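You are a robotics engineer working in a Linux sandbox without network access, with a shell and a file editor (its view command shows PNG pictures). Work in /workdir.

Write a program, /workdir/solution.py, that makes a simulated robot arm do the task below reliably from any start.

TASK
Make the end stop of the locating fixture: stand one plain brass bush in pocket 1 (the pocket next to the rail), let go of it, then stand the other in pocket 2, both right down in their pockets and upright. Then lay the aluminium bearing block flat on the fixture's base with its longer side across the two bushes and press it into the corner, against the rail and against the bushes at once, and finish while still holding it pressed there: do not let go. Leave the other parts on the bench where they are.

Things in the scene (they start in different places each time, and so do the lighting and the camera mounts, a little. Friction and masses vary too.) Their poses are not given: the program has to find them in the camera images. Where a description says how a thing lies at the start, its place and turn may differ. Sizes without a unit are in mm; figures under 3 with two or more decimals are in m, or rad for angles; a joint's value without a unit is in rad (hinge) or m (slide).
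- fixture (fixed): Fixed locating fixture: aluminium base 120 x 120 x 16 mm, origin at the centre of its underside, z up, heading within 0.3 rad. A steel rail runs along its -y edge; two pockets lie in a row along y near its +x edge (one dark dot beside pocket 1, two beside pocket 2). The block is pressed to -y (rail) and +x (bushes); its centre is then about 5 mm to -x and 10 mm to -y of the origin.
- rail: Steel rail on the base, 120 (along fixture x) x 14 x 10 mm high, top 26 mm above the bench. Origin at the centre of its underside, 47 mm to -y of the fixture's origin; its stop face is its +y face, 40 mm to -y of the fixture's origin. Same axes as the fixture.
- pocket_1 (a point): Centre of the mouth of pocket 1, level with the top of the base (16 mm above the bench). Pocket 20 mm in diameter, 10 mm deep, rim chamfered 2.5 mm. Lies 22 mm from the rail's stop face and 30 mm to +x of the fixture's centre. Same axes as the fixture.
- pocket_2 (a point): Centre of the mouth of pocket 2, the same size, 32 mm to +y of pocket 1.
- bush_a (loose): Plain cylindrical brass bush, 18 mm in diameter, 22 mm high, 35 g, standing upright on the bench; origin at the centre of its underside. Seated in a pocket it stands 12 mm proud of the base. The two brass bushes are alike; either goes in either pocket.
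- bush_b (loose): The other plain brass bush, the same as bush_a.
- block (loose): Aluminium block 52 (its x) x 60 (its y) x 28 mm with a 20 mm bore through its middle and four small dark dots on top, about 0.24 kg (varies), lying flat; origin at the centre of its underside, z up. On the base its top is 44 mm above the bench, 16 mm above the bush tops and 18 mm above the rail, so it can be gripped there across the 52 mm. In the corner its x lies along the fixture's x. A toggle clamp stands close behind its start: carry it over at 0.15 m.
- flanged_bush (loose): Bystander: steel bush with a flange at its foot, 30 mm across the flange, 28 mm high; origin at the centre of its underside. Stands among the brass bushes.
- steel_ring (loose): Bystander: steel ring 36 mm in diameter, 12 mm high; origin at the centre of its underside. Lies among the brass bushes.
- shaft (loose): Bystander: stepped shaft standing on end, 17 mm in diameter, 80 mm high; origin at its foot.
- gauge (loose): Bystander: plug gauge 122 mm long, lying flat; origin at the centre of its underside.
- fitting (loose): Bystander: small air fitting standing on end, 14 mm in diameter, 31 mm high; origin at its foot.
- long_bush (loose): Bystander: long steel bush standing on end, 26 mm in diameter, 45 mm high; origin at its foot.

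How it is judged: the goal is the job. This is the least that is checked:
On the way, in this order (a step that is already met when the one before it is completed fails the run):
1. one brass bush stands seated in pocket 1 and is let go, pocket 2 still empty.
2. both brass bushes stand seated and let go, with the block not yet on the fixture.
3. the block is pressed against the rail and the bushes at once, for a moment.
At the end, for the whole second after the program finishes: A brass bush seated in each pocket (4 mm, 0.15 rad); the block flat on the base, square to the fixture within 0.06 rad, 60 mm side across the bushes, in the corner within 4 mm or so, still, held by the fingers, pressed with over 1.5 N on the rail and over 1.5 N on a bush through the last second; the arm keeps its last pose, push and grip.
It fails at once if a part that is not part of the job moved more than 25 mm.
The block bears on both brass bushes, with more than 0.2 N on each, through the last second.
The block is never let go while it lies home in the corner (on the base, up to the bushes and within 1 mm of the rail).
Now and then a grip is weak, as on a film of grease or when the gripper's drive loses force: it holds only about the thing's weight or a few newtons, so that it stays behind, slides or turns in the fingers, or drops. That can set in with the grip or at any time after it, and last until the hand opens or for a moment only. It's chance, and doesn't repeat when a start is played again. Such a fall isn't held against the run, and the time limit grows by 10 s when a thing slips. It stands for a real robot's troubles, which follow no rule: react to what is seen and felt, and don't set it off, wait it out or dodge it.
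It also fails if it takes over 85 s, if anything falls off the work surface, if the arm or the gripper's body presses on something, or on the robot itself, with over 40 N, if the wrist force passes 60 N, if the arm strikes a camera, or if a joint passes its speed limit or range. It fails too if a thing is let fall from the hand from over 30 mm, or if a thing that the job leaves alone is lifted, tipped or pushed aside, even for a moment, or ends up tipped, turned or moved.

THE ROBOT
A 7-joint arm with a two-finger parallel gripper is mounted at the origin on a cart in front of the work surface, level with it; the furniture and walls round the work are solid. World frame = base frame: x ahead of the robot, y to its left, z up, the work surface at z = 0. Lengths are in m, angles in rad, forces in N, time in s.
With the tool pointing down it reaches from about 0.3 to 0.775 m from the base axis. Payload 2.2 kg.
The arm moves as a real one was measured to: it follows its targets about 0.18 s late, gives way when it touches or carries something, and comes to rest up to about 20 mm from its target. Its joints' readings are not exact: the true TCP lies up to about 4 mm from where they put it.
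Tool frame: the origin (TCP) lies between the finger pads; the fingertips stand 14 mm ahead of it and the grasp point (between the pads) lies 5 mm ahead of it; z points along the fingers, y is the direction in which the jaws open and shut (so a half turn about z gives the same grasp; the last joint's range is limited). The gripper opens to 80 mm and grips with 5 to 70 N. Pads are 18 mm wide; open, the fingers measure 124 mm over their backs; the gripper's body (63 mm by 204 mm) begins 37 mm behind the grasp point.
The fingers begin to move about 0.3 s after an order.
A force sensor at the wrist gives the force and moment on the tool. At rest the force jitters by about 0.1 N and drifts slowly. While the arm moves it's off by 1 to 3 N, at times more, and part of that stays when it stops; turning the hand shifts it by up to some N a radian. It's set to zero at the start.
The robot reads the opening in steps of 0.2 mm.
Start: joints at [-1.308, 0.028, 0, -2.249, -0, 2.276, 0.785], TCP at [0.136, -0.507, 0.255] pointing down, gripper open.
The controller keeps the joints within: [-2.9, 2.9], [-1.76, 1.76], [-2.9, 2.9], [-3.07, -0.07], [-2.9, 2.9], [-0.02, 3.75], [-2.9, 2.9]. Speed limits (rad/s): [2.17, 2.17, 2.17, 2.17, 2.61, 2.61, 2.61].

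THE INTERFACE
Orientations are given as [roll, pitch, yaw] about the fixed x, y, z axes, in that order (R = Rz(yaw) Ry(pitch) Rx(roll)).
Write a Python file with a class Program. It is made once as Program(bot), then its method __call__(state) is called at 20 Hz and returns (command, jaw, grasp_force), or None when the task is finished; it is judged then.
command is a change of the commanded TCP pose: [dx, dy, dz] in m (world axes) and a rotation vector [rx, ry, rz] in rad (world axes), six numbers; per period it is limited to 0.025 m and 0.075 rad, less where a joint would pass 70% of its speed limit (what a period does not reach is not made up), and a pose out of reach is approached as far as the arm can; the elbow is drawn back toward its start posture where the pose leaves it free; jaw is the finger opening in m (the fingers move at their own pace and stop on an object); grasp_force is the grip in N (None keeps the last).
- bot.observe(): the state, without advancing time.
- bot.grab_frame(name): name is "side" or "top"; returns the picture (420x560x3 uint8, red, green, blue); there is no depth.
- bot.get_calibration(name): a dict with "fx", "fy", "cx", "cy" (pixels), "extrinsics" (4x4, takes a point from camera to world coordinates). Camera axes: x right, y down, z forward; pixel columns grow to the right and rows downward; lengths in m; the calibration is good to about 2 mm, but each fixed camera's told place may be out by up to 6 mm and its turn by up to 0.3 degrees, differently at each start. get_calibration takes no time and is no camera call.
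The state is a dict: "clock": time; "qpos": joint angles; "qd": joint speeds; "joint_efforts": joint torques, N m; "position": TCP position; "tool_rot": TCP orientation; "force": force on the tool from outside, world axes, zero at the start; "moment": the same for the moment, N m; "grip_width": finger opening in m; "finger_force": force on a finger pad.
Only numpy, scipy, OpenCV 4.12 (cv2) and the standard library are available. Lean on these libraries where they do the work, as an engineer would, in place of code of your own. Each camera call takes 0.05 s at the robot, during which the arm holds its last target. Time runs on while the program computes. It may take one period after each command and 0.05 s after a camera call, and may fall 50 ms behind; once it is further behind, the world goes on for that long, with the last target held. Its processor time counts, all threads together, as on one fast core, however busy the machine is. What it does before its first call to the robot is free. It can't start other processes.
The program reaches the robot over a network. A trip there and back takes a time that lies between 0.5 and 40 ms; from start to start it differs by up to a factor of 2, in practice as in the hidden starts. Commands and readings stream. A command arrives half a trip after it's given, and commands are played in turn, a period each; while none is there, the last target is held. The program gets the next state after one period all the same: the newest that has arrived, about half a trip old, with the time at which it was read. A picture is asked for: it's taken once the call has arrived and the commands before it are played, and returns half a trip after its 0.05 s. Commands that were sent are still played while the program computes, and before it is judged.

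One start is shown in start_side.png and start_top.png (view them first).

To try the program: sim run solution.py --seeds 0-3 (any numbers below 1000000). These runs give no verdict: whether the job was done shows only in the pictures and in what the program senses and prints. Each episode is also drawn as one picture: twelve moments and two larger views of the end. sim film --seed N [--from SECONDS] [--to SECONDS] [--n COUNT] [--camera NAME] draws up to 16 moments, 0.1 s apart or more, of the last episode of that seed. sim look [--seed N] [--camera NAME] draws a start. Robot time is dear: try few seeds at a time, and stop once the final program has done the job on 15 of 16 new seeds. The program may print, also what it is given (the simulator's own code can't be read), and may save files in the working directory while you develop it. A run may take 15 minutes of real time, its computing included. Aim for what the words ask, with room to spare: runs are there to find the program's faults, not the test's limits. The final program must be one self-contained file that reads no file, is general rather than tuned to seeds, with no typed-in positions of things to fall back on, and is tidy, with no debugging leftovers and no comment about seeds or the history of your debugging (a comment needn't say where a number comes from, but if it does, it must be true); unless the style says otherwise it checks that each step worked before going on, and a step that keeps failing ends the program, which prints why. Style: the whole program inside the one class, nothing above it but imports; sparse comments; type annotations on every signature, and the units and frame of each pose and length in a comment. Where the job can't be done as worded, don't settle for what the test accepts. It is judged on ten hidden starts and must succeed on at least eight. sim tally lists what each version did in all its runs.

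```bash
cd /workdir; ls -la; sim --help; nproc; python3 -V
```

View /workdir/start_side.png

View /workdir/start_top.png

```text
total 628
drwxr-xr-x  3 agent agent   4096 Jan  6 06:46 .
drwxr-xr-x 23 root  root    4096 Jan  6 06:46 ..
drwxr-xr-x  2 agent agent   4096 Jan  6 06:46 pics
-rw-r--r--  1 agent agent 339023 Jan  1  1970 start_side.png
-rw-r--r--  1 agent agent 289978 Jan  1  1970 start_top.png
usage: sim [-h] {run,look,film,tally} ...

positional arguments:
  {run,look,film,tally}

options:
  -h, --help            show this help message and exit
4
Python 3.13.15
```

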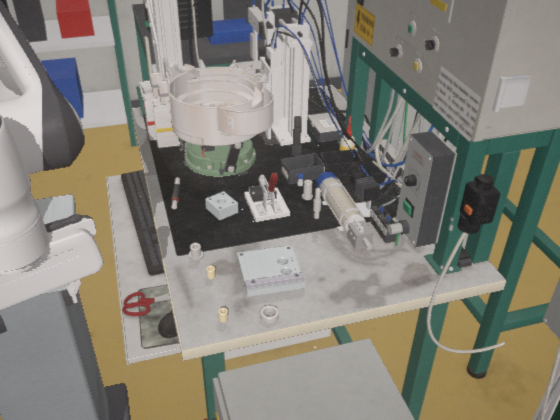

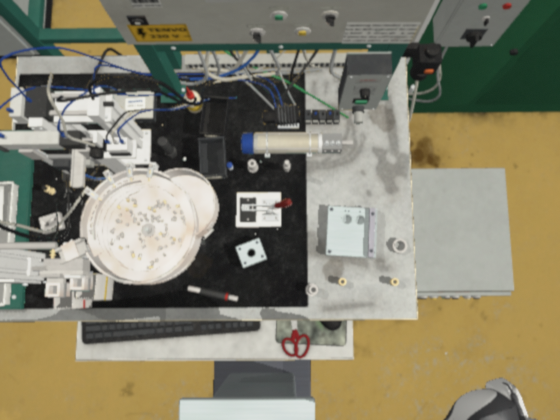

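```bash
cd /workdir; for c in run look film tally; do sim $c --help; done; ls pics; python3 -c "import cv2,scipy,numpy;print(cv2.__version__,scipy.__version__,numpy.__version__)"; pip list 2>/dev/null
```

```bash
cd /workdir; python3 -c "
import cv2
a=cv2.imread('start_top.png');b=cv2.imread('start_side.png')
cv2.imwrite('/tmp/a.png',cv2.resize(a[150:330,180:430],None,fx=5,fy=5,interpolation=cv2.INTER_CUBIC))
cv2.imwrite('/tmp/b.png',cv2.resize(b[160:345,150:380],None,fx=5,fy=5,interpolation=cv2.INTER_CUBIC))"
```

View /tmp/a.png

View /tmp/b.png

```text
usage: sim run [-h] [--seeds SEEDS] [--film] program

positional arguments:
  program

options:
  -h, --help     show this help message and exit
  --seeds SEEDS
  --film
usage: sim look [-h] [--seed SEED] [--camera CAMERA]

options:
  -h, --help       show this help message and exit
  --seed SEED
  --camera CAMERA
usage: sim film [-h] [--seed SEED] [--from START] [--to STOP] [--n N]
                [--camera CAMERA]

options:
  -h, --help       show this help message and exit
  --seed SEED
  --from START
  --to STOP
  --n N
  --camera CAMERA
usage: sim tally [-h] [program]

positional arguments:
  program

options:
  -h, --help  show this help message and exit
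4.12.0 1.16.1 2.3.5
```

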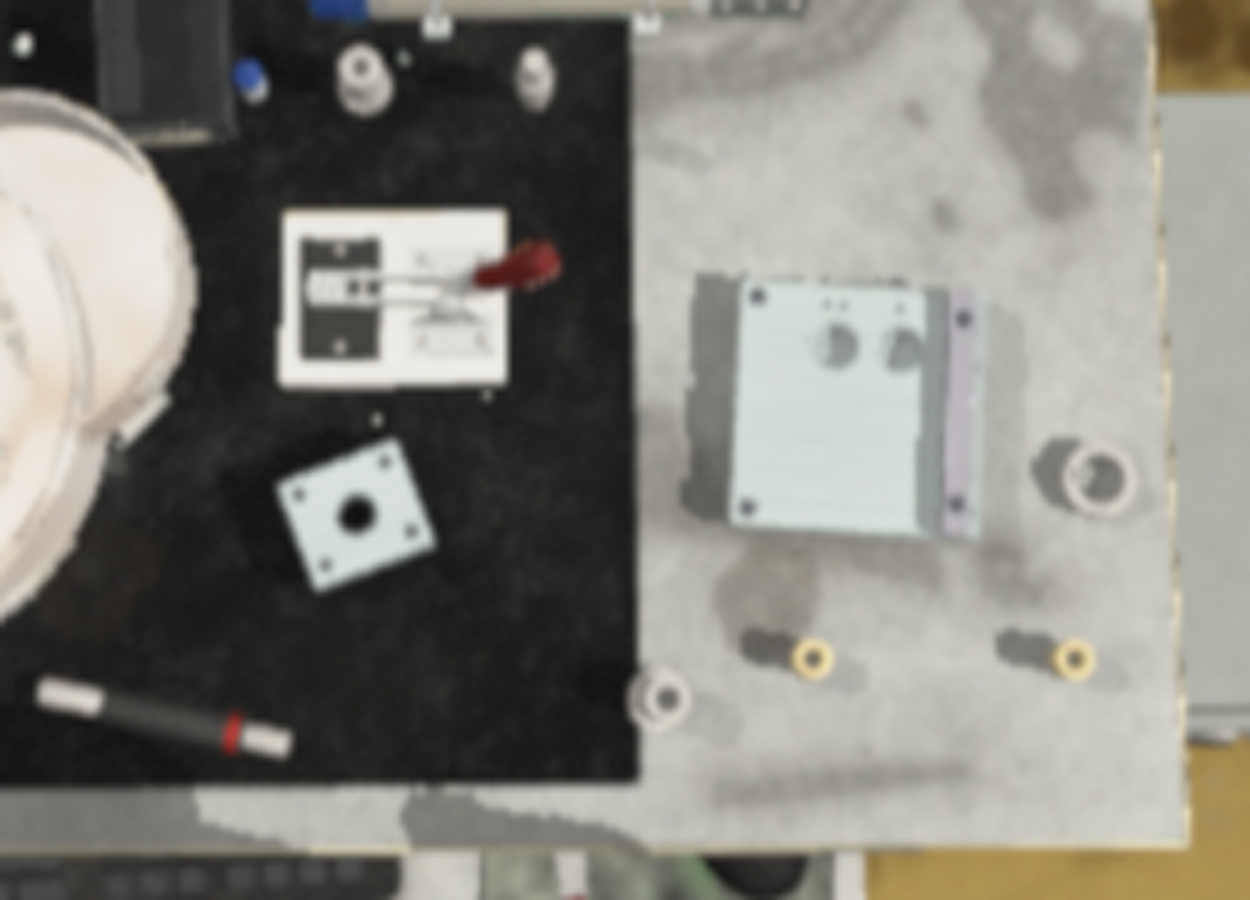

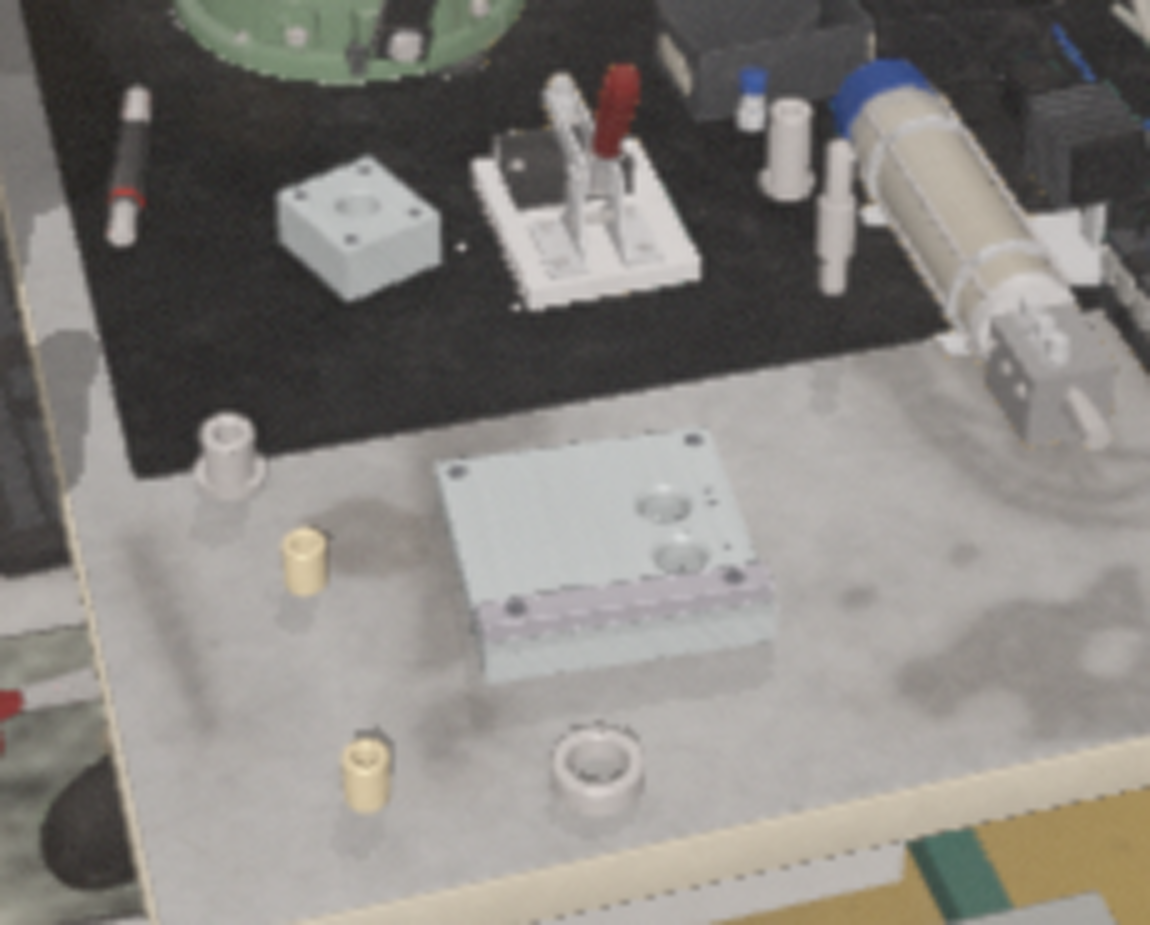

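```bash
cd /workdir; mkdir -p data; cat > grab.py <<'E'
import numpy as np, pickle, time, os
class Program:
    def __init__(self, bot):
        d={}
        for n in ('top','side'):
            d[n]=[bot.grab_frame(n) for _ in range(3)]
            d[n+'_cal']=bot.get_calibration(n)
        d['state']=bot.observe()
        pickle.dump(d,open('data/s_%d.pkl'%time.time_ns(),'wb'))
        print(d['top_cal'],d['side_cal'],d['state'])
    def __call__(self,s): return None
E
time sim run grab.py --seeds 0-1; ls data pics
```

```text
seed 0: ran (1.63 s)
  peaks (forces smoothed over 0.04 s; joint_speed as a share of its limit): {'wrist_N': 0.05, 'joint_speed': 0.0}
  printed:
    {'fx': 560.5818214268377, 'fy': 560.5818214268377, 'cx': 281.43691778815975, 'cy': 200.99144765931922, 'extrinsics': array([[ 0.00261942, -0.98787505,  0.15522892,  0.42029972],
           [-0.99999427, -0.00292087, -0.00171393, -0.08061417],
           [ 0.00214655, -0.15522354, -0.98787704,  1.34323818],
           [ 0.        ,  0.        ,  0.        ,  1.        ]])} {'fx': 582.0011278517609, 'fy': 582.0011278517609, 'cx': 277.31046120245384, 'cy': 210.43949955289526, 'extrinsics': array([[ 0.94431881, -0.20457407,  0.25770417,  0.26843349],
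           [-0.32843744, -0.53900589,  0.77562974, -1.1239639 ],
           [-0.01976967, -0.81708145, -0.57618318,  0.79931895],
           [ 0.        ,  0.        ,  0.        ,  1.        ]])} {'clock': 0.3333, 'qpos': array([-1.30809821e+00,  2.75788158e-02,  1.02309661e-04, -2.25263576e+00,
           -6.31168640e-07,  2.27659387e+00,  7.85402331e-01]), 'qd': array([-0.00148644, -0.00141837,  0.00131431,  0.00147809, -0.00095317,
            0.00045215, -0.00107567]), 'joint_efforts': array([ 7.25344567e-03, -2.94375386e+01,  1.27589730e-02,  2.14795520e+01,
            4.76129546e-01,  2.43240051e+00,  2.25687217e-02]), 'position': array([ 0.13600682, -0.50555893,  0.25314901]), 'tool_rot': array([-3.14159033,  0.00362071, -1.30800085]), 'force': array([-0.03106976,  0.03401257, -0.07164466]), 'moment': array([-0.00401381,  0.00505017, -0.00305936]), 'finger_force': 0.0, 'grip_width': 0.08058499999999999}
seed 1: ran (1.62 s)
  peaks (forces smoothed over 0.04 s; joint_speed as a share of its limit): {'wrist_N': 0.05, 'joint_speed': 0.0}
  printed:
    {'fx': 560.5818214268377, 'fy': 560.5818214268377, 'cx': 281.43691778815975, 'cy': 200.99144765931922, 'extrinsics': array([[-0.01915787, -0.99121115,  0.13089477,  0.42007595],
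           [-0.99980791,  0.01845113, -0.00661006, -0.09130477],
           [ 0.00413681, -0.13099626, -0.99137423,  1.33875443],
           [ 0.        ,  0.        ,  0.        ,  1.        ]])} {'fx': 582.0011278517609, 'fy': 582.0011278517609, 'cx': 277.31046120245384, 'cy': 210.43949955289526, 'extrinsics': array([[ 0.95004663, -0.19482006,  0.24383712,  0.2860158 ],
           [-0.31198271, -0.5706539 ,  0.75961893, -1.1189723 ],
           [-0.0088424 , -0.79774637, -0.60292831,  0.82252152],
           [ 0.        ,  0.        ,  0.        ,  1.        ]])} {'clock': 0.325, 'qpos': array([-1.30809838e+00,  2.75795052e-02,  9.86208727e-05, -2.25263243e+00,
           -1.17413020e-06,  2.27659630e+00,  7.85401321e-01]), 'qd': array([ 0.00074584, -0.00055315, -0.00178396, -0.00121878, -0.0004112 ,
           -0.00117984, -0.00146191]), 'joint_efforts': array([-3.20488838e-03, -2.94394686e+01,  2.33683648e-02,  2.14792430e+01,
            4.77567021e-01,  2.43520561e+00,  3.12156934e-02]), 'position': array([ 0.13600527, -0.50556116,  0.2531503 ]), 'tool_rot': array([-3.14159084,  0.00361564, -1.30800334]), 'force': array([ 0.00236618,  0.0387265 , -0.01101399]), 'moment': array([ 0.00049001, -0.00592617,  0.00114448]), 'finger_force': 0.0, 'grip_width': 0.08058499999999999}
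2 run
data:
s_1799218017983745192.pkl
s_1799218018046941587.pkl

pics:

real	0m6.570s
user	0m0.026s
sys	0m0.004s
```

```bash
cd /workdir; rm data/*; for s in $(seq 0 23); do sim run grab.py --seeds $s >/dev/null; mv data/s_*.pkl data/seed$s.pkl; done; ls data pics; sim tally
cat > rect.py <<'E'
import numpy as np,cv2,pickle
def rect(img,cal,z,x0=.30,x1=.70,y0=-.45,y1=.15,res=.001):
    X,Y=np.meshgrid(np.arange(x1,x0,-res),np.arange(y1,y0,-res),indexing='ij')
    P=np.stack([X,Y,X*0+z],-1);T=cal['extrinsics'];C=(P-T[:3,3])@T[:3,:3]
    u=cal['fx']*C[...,0]/C[...,2]+cal['cx'];v=cal['fy']*C[...,1]/C[...,2]+cal['cy']
    return cv2.remap(img,u.astype('f'),v.astype('f'),cv2.INTER_CUBIC)
if __name__=='__main__':
  for k in range(2):
    ims=[rect(d['top'][0],d['top_cal'],.016)[...,::-1] for d in [pickle.load(open(f'data/seed{s}.pkl','rb')) for s in range(12*k,12*k+12)]]
    cv2.imwrite(f'/tmp/m{k}.png',np.vstack([np.hstack(ims[i:i+3]) for i in range(0,12,3)]))
E
python3 rect.py
```

View /tmp/m0.png

View /tmp/m1.png

```text
data:
seed0.pkl
seed1.pkl
seed10.pkl
seed11.pkl
seed12.pkl
seed13.pkl
seed14.pkl
seed15.pkl
seed16.pkl
seed17.pkl
seed18.pkl
seed19.pkl
seed2.pkl
seed20.pkl
seed21.pkl
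seed22.pkl
seed23.pkl
seed3.pkl
seed4.pkl
seed5.pkl
seed6.pkl
seed7.pkl
seed8.pkl
seed9.pkl

pics:
version 1, grab.py: 26 runs, on seeds 0-23; peak wrist force 0 N, highest fall 0 mm, largest shift of a thing to be left alone 0 mm
The program as it stands hasn't run.
```

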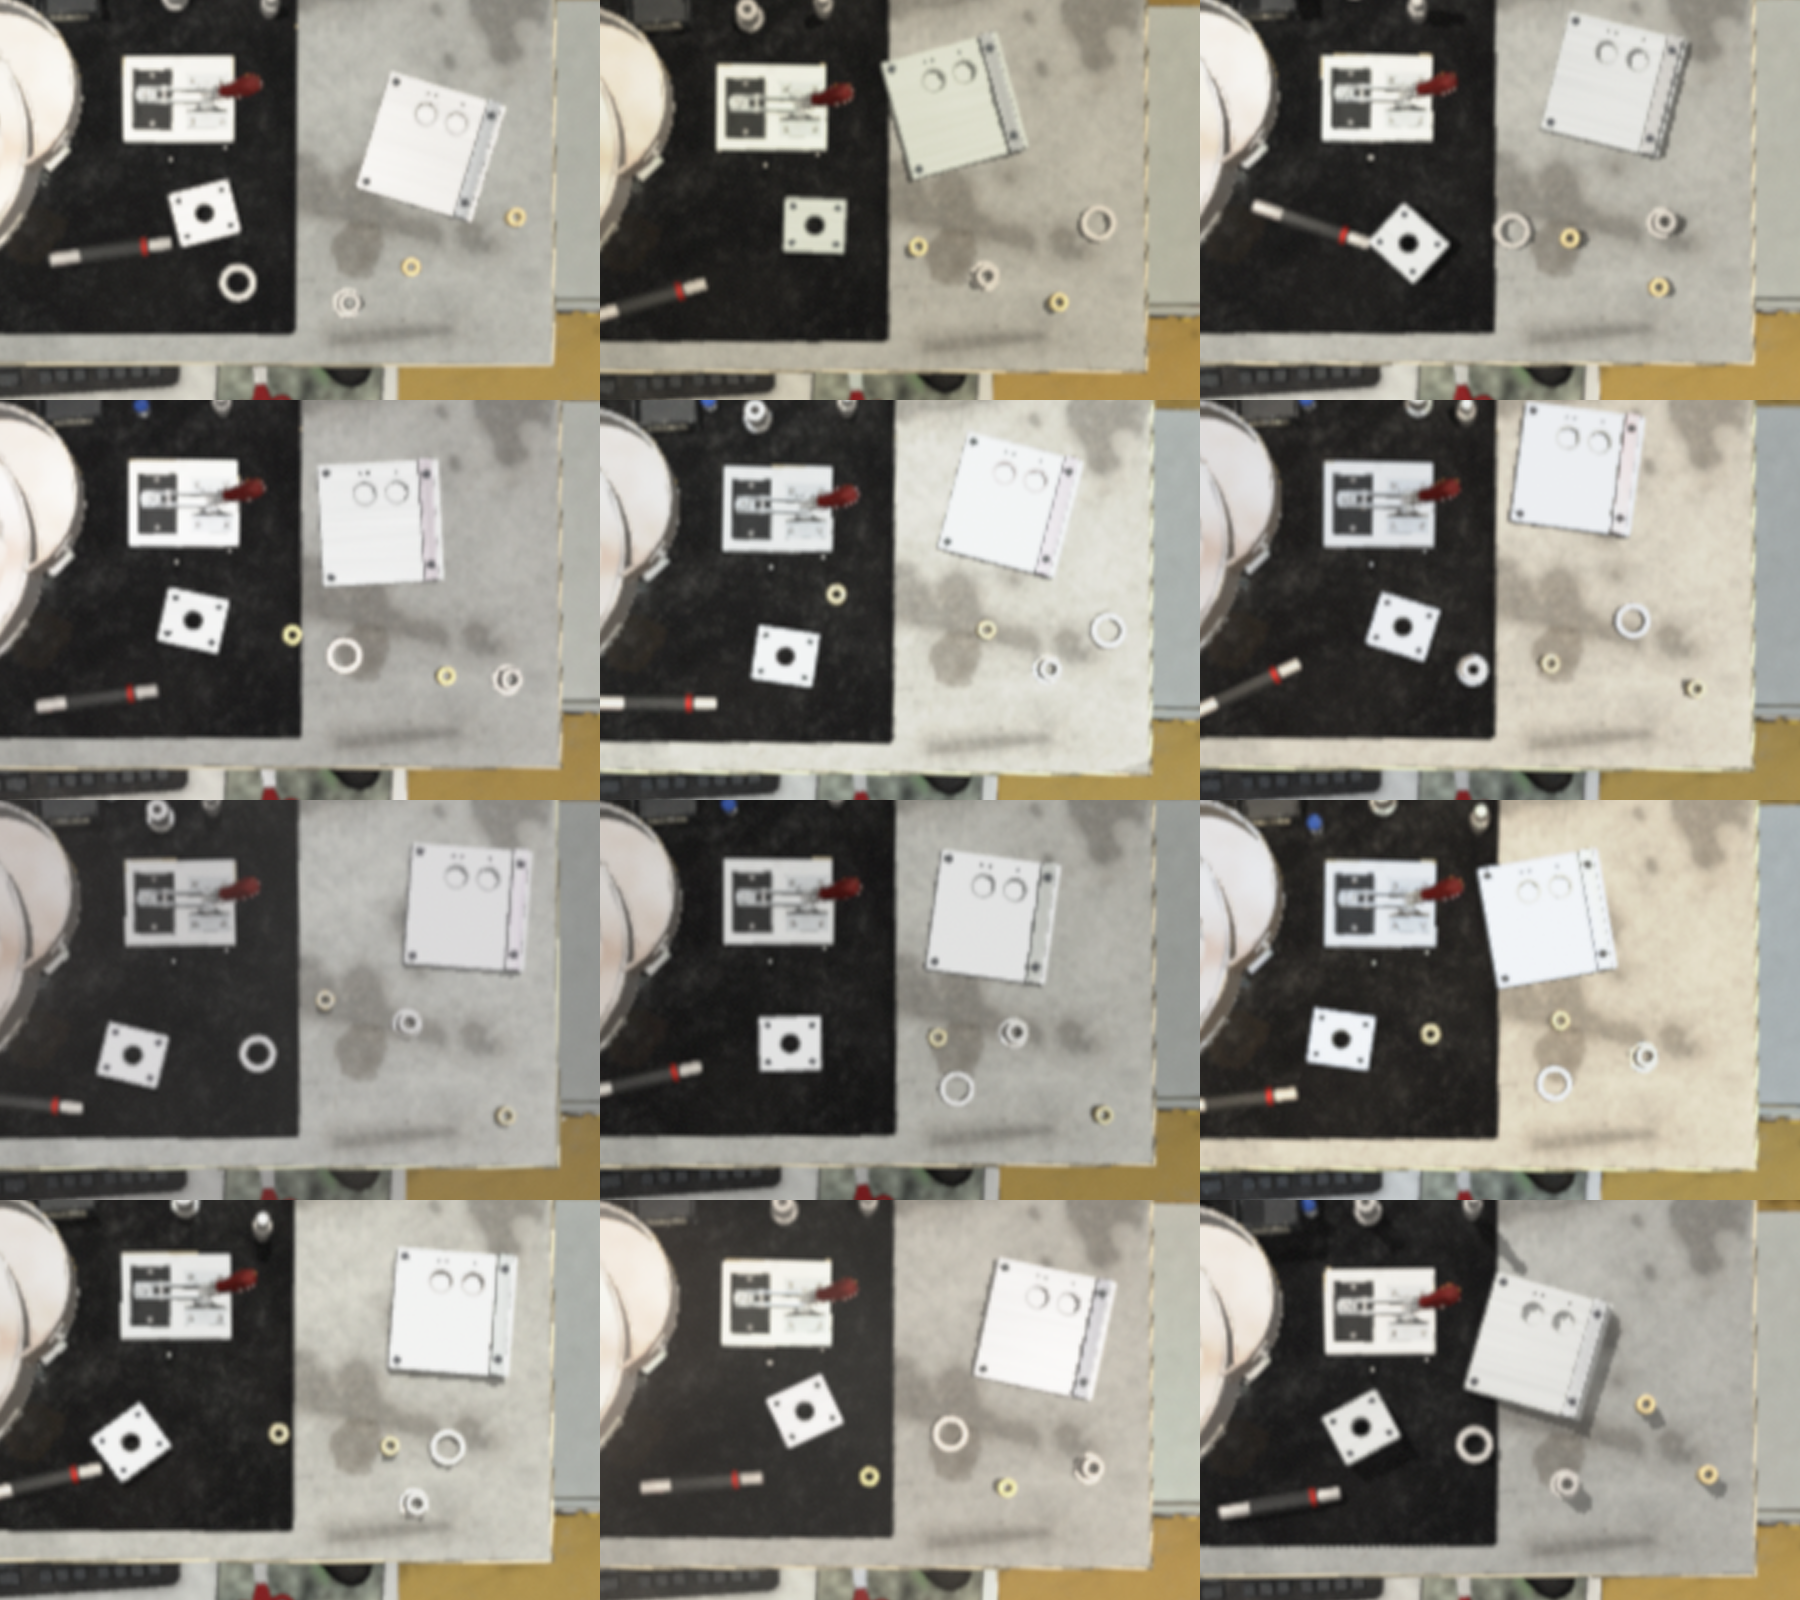

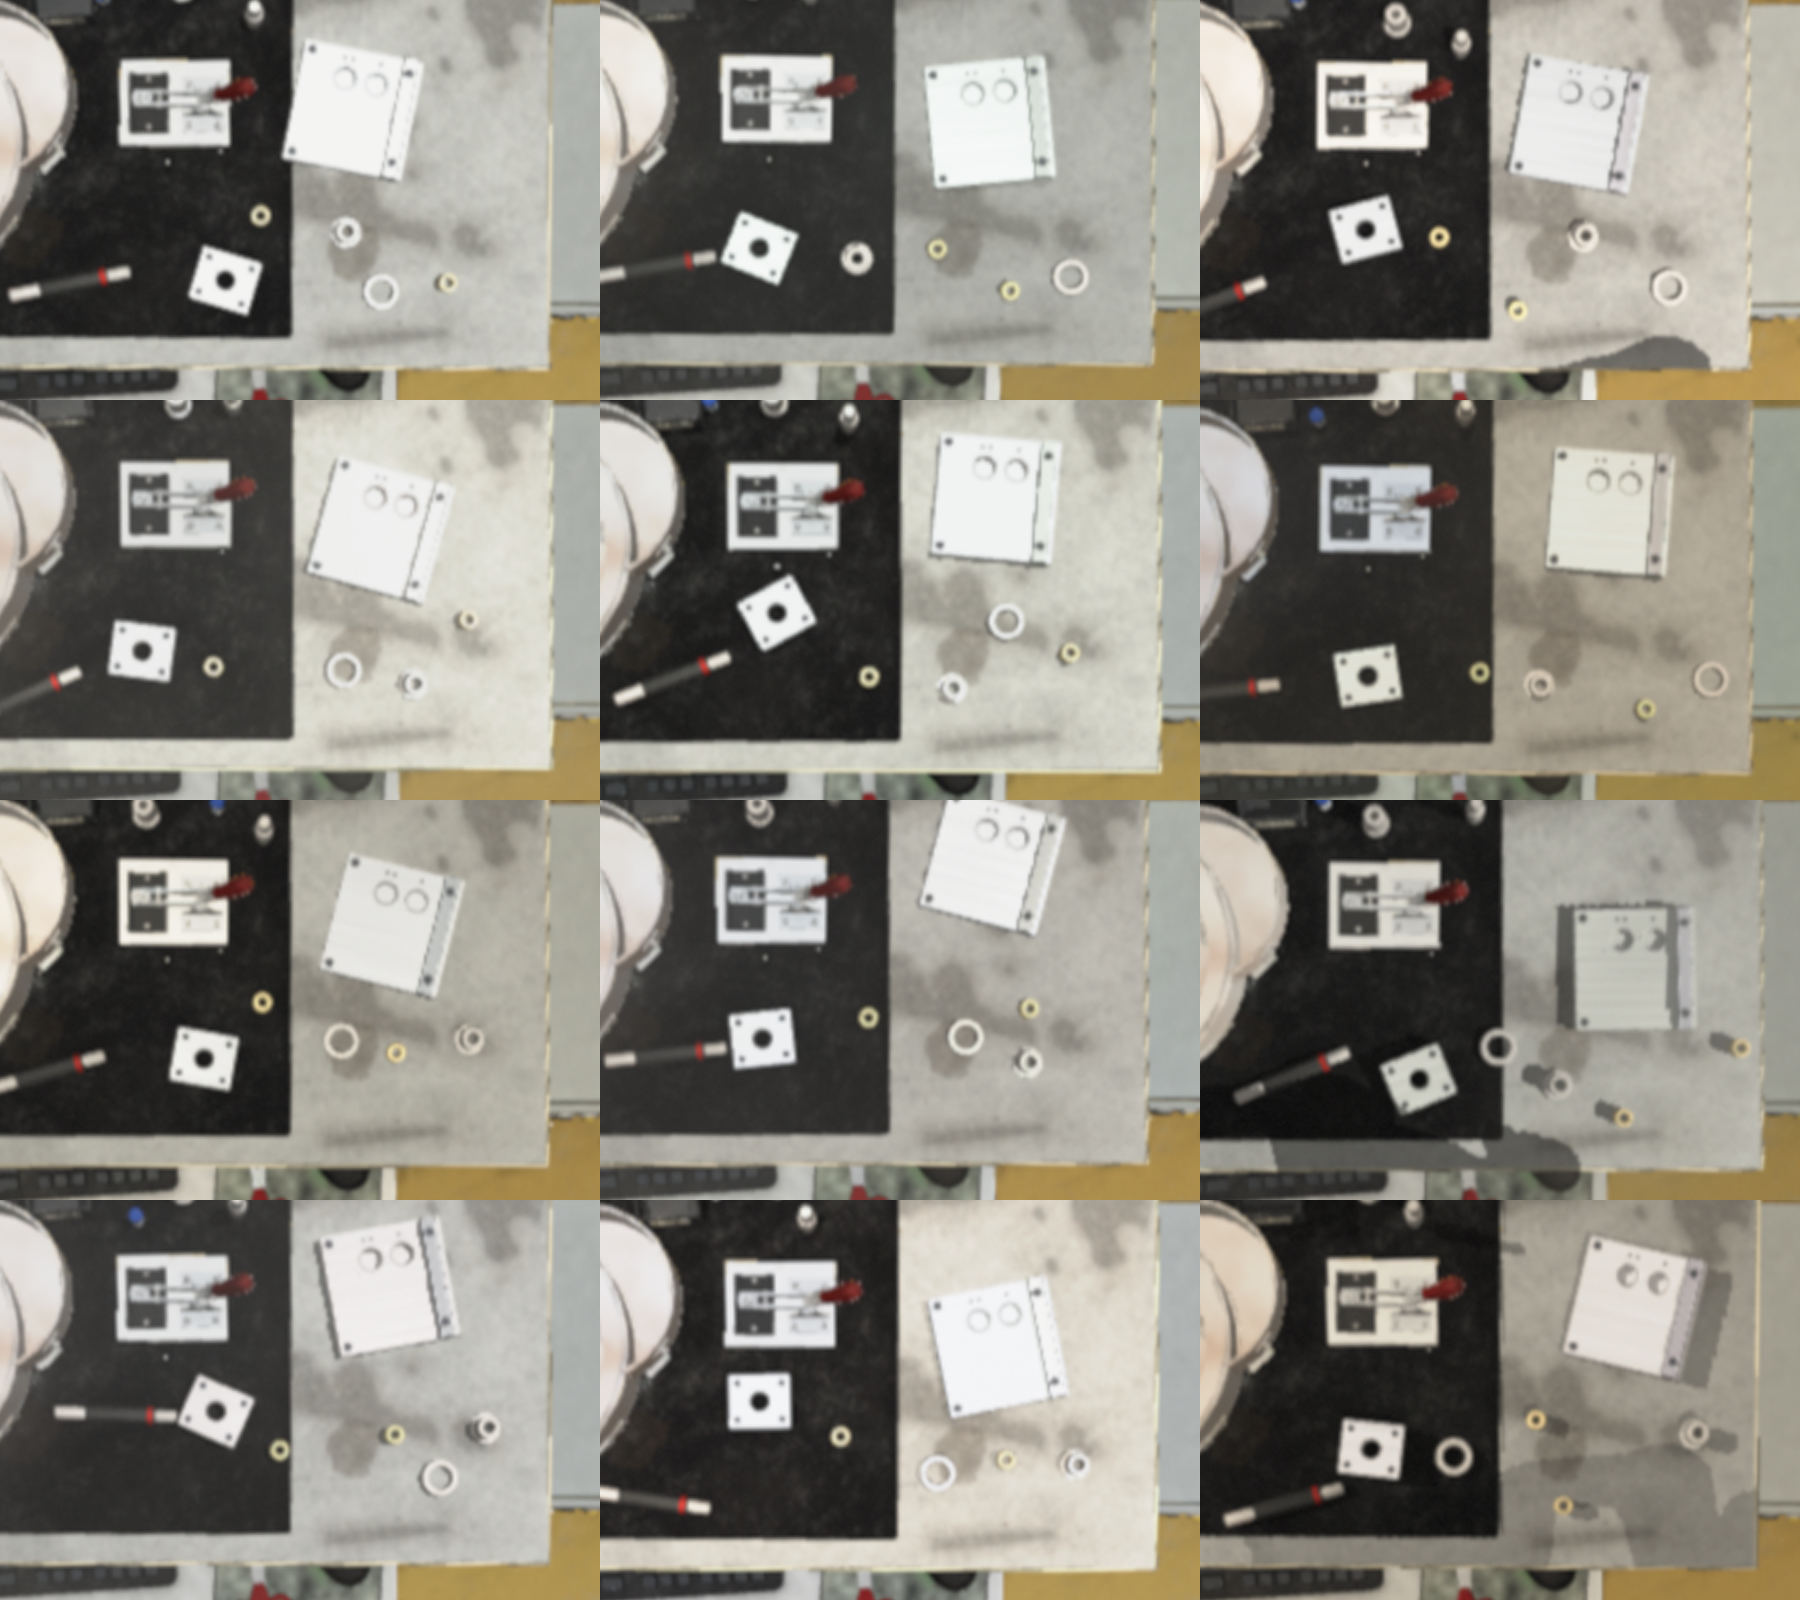

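```bash
cd /workdir; cat > v1.py <<'E'
import numpy as np,cv2,pickle,time
from scipy.optimize import least_squares
from rect import rect
def proj(cal,P):
    T=cal['extrinsics'];C=(P-T[:3,3])@T[:3,:3]
    return np.stack([cal['fx']*C[...,0]/C[...,2]+cal['cx'],cal['fy']*C[...,1]/C[...,2]+cal['cy']],-1)
def back(cal,uv,z):
    T=cal['extrinsics'];d=T[:3,:3]@[(uv[0]-cal['cx'])/cal['fx'],(uv[1]-cal['cy'])/cal['fy'],1]
    return T[:3,3]+d*(z-T[2,3])/d[2]
def place(p,pts):
    c,s=np.cos(p[2]),np.sin(p[2]);return pts@np.array([[c,s,0],[-s,c,0],[0,0,1]])+[p[0],p[1],0]
def dark(img):
    g=img.mean(2).astype('f');cl=cv2.morphologyEx(g,cv2.MORPH_CLOSE,np.ones((5,5)))
    return (cl-g)/(cl+30)
def search(D,cal,pts,angs):
    res=.002;X,Y=np.meshgrid(np.arange(.25,.85,res),np.arange(-.5,.25,res),indexing='ij')
    maps={z:cv2.remap(D,*np.moveaxis(proj(cal,np.stack([X,Y,X*0+z],-1)).astype('f'),-1,0),cv2.INTER_LINEAR) for z in set(pts[:,2])}
    best=(-1,)
    for a in angs:
        q=place([0,0,a],pts);S=1
        for x,y,z in q:
            S=S*cv2.warpAffine(maps[z],np.array([[1,0,-y/res],[0,1,-x/res]]),X.shape[::-1])
        i=np.unravel_index(S.argmax(),S.shape)
        if S[i]>best[0]:best=(S[i],X[i],Y[i],a)
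    return best
def spot(img,uv):
    g=img.mean(2);u,v=np.round(uv).astype(int);w=g[v-3:v+4,u-3:u+4];V,U=np.mgrid[v-3:v+4,u-3:u+4]
    f=lambda p:(p[2]-p[3]*np.exp(-((U-p[0])**2+(V-p[1])**2)/2/p[4]**2)-w).ravel()*np.exp(-((U-p[0])**2+(V-p[1])**2)/2/2**2).ravel()
    return least_squares(f,[*uv,w.max(),np.ptp(w),1.2]).x
if __name__=='__main__':
  F=np.array([[.05,.05,.016],[-.05,.05,.016],[.045,-.047,.026],[-.045,-.047,.026]])
  ims=[];ims2=[];R=[]
  for s in range(24):
    d=pickle.load(open(f'data/seed{s}.pkl','rb'));img=np.mean(d['top'],0).astype('f');cal=d['top_cal']
    t=time.time();b=search(dark(img),cal,F,np.arange(-.34,.35,.03))
    sp=np.array([spot(img,uv) for uv in proj(cal,place(b[1:],F))])
    W=np.array([back(cal,x[:2],z) for x,z in zip(sp,F[:,2])])
    p=least_squares(lambda p:(place(p,F)-W).ravel(),b[1:]).x
    L=place([0,0,-p[2]],W-[p[0],p[1],0]);R.append(L)
    print(s,round(b[0]**.25,2),p.round(3),(L[:,:2]*1e3).round(1).ravel(),round(time.time()-t,2), np.std(d['top'][0]*1.-d['top'][1]).round(2))
    X,Y=np.meshgrid(np.arange(.075,-.075,-.00025),np.arange(.075,-.075,-.00025),indexing='ij')
    uv=proj(cal,place(p,np.stack([X,Y,X*0+.016],-1))).astype('f');ims.append(cv2.remap(img,uv[...,0],uv[...,1],cv2.INTER_CUBIC))
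  print(np.mean(R,0)*1e3,np.std(R,0)*1e3)
  m=np.mean(ims,0)[...,::-1].copy()
  for x,y in((30,-18),(30,14)):cv2.circle(m,(int((75-y)*4),int((75-x)*4)),50,(0,0,255))
  cv2.rectangle(m,(60,60),(540,540),(0,0,255));cv2.imwrite('/tmp/a.png',m)
E
python3 v1.py
```

View /tmp/a.png

```text
0 0.29 [ 0.554 -0.28  -0.292] [ 52.   51.  -52.1  51.   45.1 -48.1 -45.1 -47.9] 0.08 0.77
1 0.27 [ 0.595 -0.204  0.267] [ 52.   50.7 -52.1  50.7  44.9 -47.7 -44.9 -47.7] 0.07 0.81
2 0.28 [ 0.616 -0.262 -0.247] [ 52.3  51.4 -52.2  51.   45.  -48.2 -45.2 -48.2] 0.06 0.79
3 0.28 [ 0.577 -0.229  0.051] [ 52.3  50.7 -52.3  51.   44.9 -47.6 -44.9 -48. ] 0.06 0.79
4 0.27 [ 0.596 -0.259 -0.255] [ 51.8  50.8 -51.7  50.7  44.7 -47.6 -44.8 -47.9] 0.06 0.79
5 0.28 [ 0.632 -0.227 -0.13 ] [ 52.2  50.9 -52.   50.8  44.9 -47.7 -45.  -48. ] 0.06 0.82
6 0.22 [ 0.593 -0.317 -0.074] [ 52.4  51.2 -52.5  51.2  45.1 -48.4 -45.  -48. ] 0.06 0.81
7 0.28 [ 0.583 -0.242 -0.135] [ 52.   51.2 -51.9  51.   44.9 -48.  -45.  -48.2] 0.06 0.86
8 0.27 [ 0.582 -0.196  0.169] [ 52.2  51.2 -52.2  51.1  44.9 -48.2 -44.9 -48.1] 0.06 0.79
9 0.27 [ 0.588 -0.301 -0.077] [ 52.2  51.  -52.2  50.9  44.9 -48.1 -44.9 -47.9] 0.07 0.8
10 0.26 [ 0.572 -0.293 -0.211] [ 52.   50.9 -51.9  51.   44.8 -47.7 -44.9 -48.2] 0.06 0.75
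11 0.3 [ 0.555 -0.187 -0.282] [ 51.8  50.8 -51.9  51.2  45.2 -47.9 -45.1 -48. ] 0.06 0.8
12 0.26 [ 0.591 -0.202 -0.196] [ 52.1  50.8 -51.9  51.1  44.8 -47.7 -45.  -48.2] 0.06 0.8
13 0.27 [ 0.578 -0.238  0.096] [ 52.2  51.  -52.1  50.9  44.9 -47.9 -45.  -48. ] 0.06 0.75
14 0.27 [ 0.577 -0.228 -0.181] [ 52.4  51.2 -52.3  51.   45.2 -48.1 -45.2 -48. ] 0.06 0.76
15 0.23 [ 0.571 -0.229 -0.275] [ 52.   50.9 -52.1  51.   45.1 -48.  -45.  -47.9] 0.06 0.76
16 0.27 [ 0.602 -0.245 -0.091] [ 52.1  51.2 -51.9  50.6  44.8 -48.  -45.  -47.8] 0.06 0.8
17 0.27 [ 0.589 -0.259 -0.079] [ 52.   51.  -52.   51.1  44.9 -48.  -45.  -48.2] 0.06 0.8
18 0.3 [ 0.575 -0.241 -0.252] [ 51.8  50.5 -51.8  50.8  45.  -47.6 -45.  -47.8] 0.07 0.8
19 0.27 [ 0.639 -0.241 -0.263] [ 52.   50.8 -52.   50.9  44.8 -47.8 -44.8 -48. ] 0.06 0.78
20 0.21 [ 0.531 -0.284  0.016] [ 52.   51.2 -52.1  51.3  45.  -48.4 -44.9 -48.1] 0.07 0.81
21 0.25 [ 0.614 -0.238  0.178] [ 52.3  51.5 -52.2  50.9  45.2 -48.4 -45.3 -48. ] 0.07 0.78
22 0.24 [ 0.553 -0.247  0.196] [ 52.2  50.9 -52.2  50.9  45.  -47.9 -45.  -47.9] 0.06 0.78
23 0.29 [ 0.593 -0.284 -0.237] [ 51.9  50.8 -51.9  51.1  45.  -47.9 -44.9 -48. ] 0.06 0.84
[[ 52.08618319  50.98779031  16.        ]
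 [-52.05619347  50.96761892  16.        ]
 [ 44.9623404  -47.95659356  26.        ]
 [-44.99233012 -47.99881568  26.        ]] [[1.71835662e-01 2.26158999e-01 4.43854237e-14]
 [1.77374653e-01 1.47323240e-01 0.00000000e+00]
 [1.38957818e-01 2.41112576e-01 0.00000000e+00]
 [1.16604839e-01 1.36655459e-01 0.00000000e+00]]
[ WARN:0@2.511] global loadsave.cpp:1063 imwrite_ Unsupported depth image for selected encoder is fallbacked to CV_8U.
```

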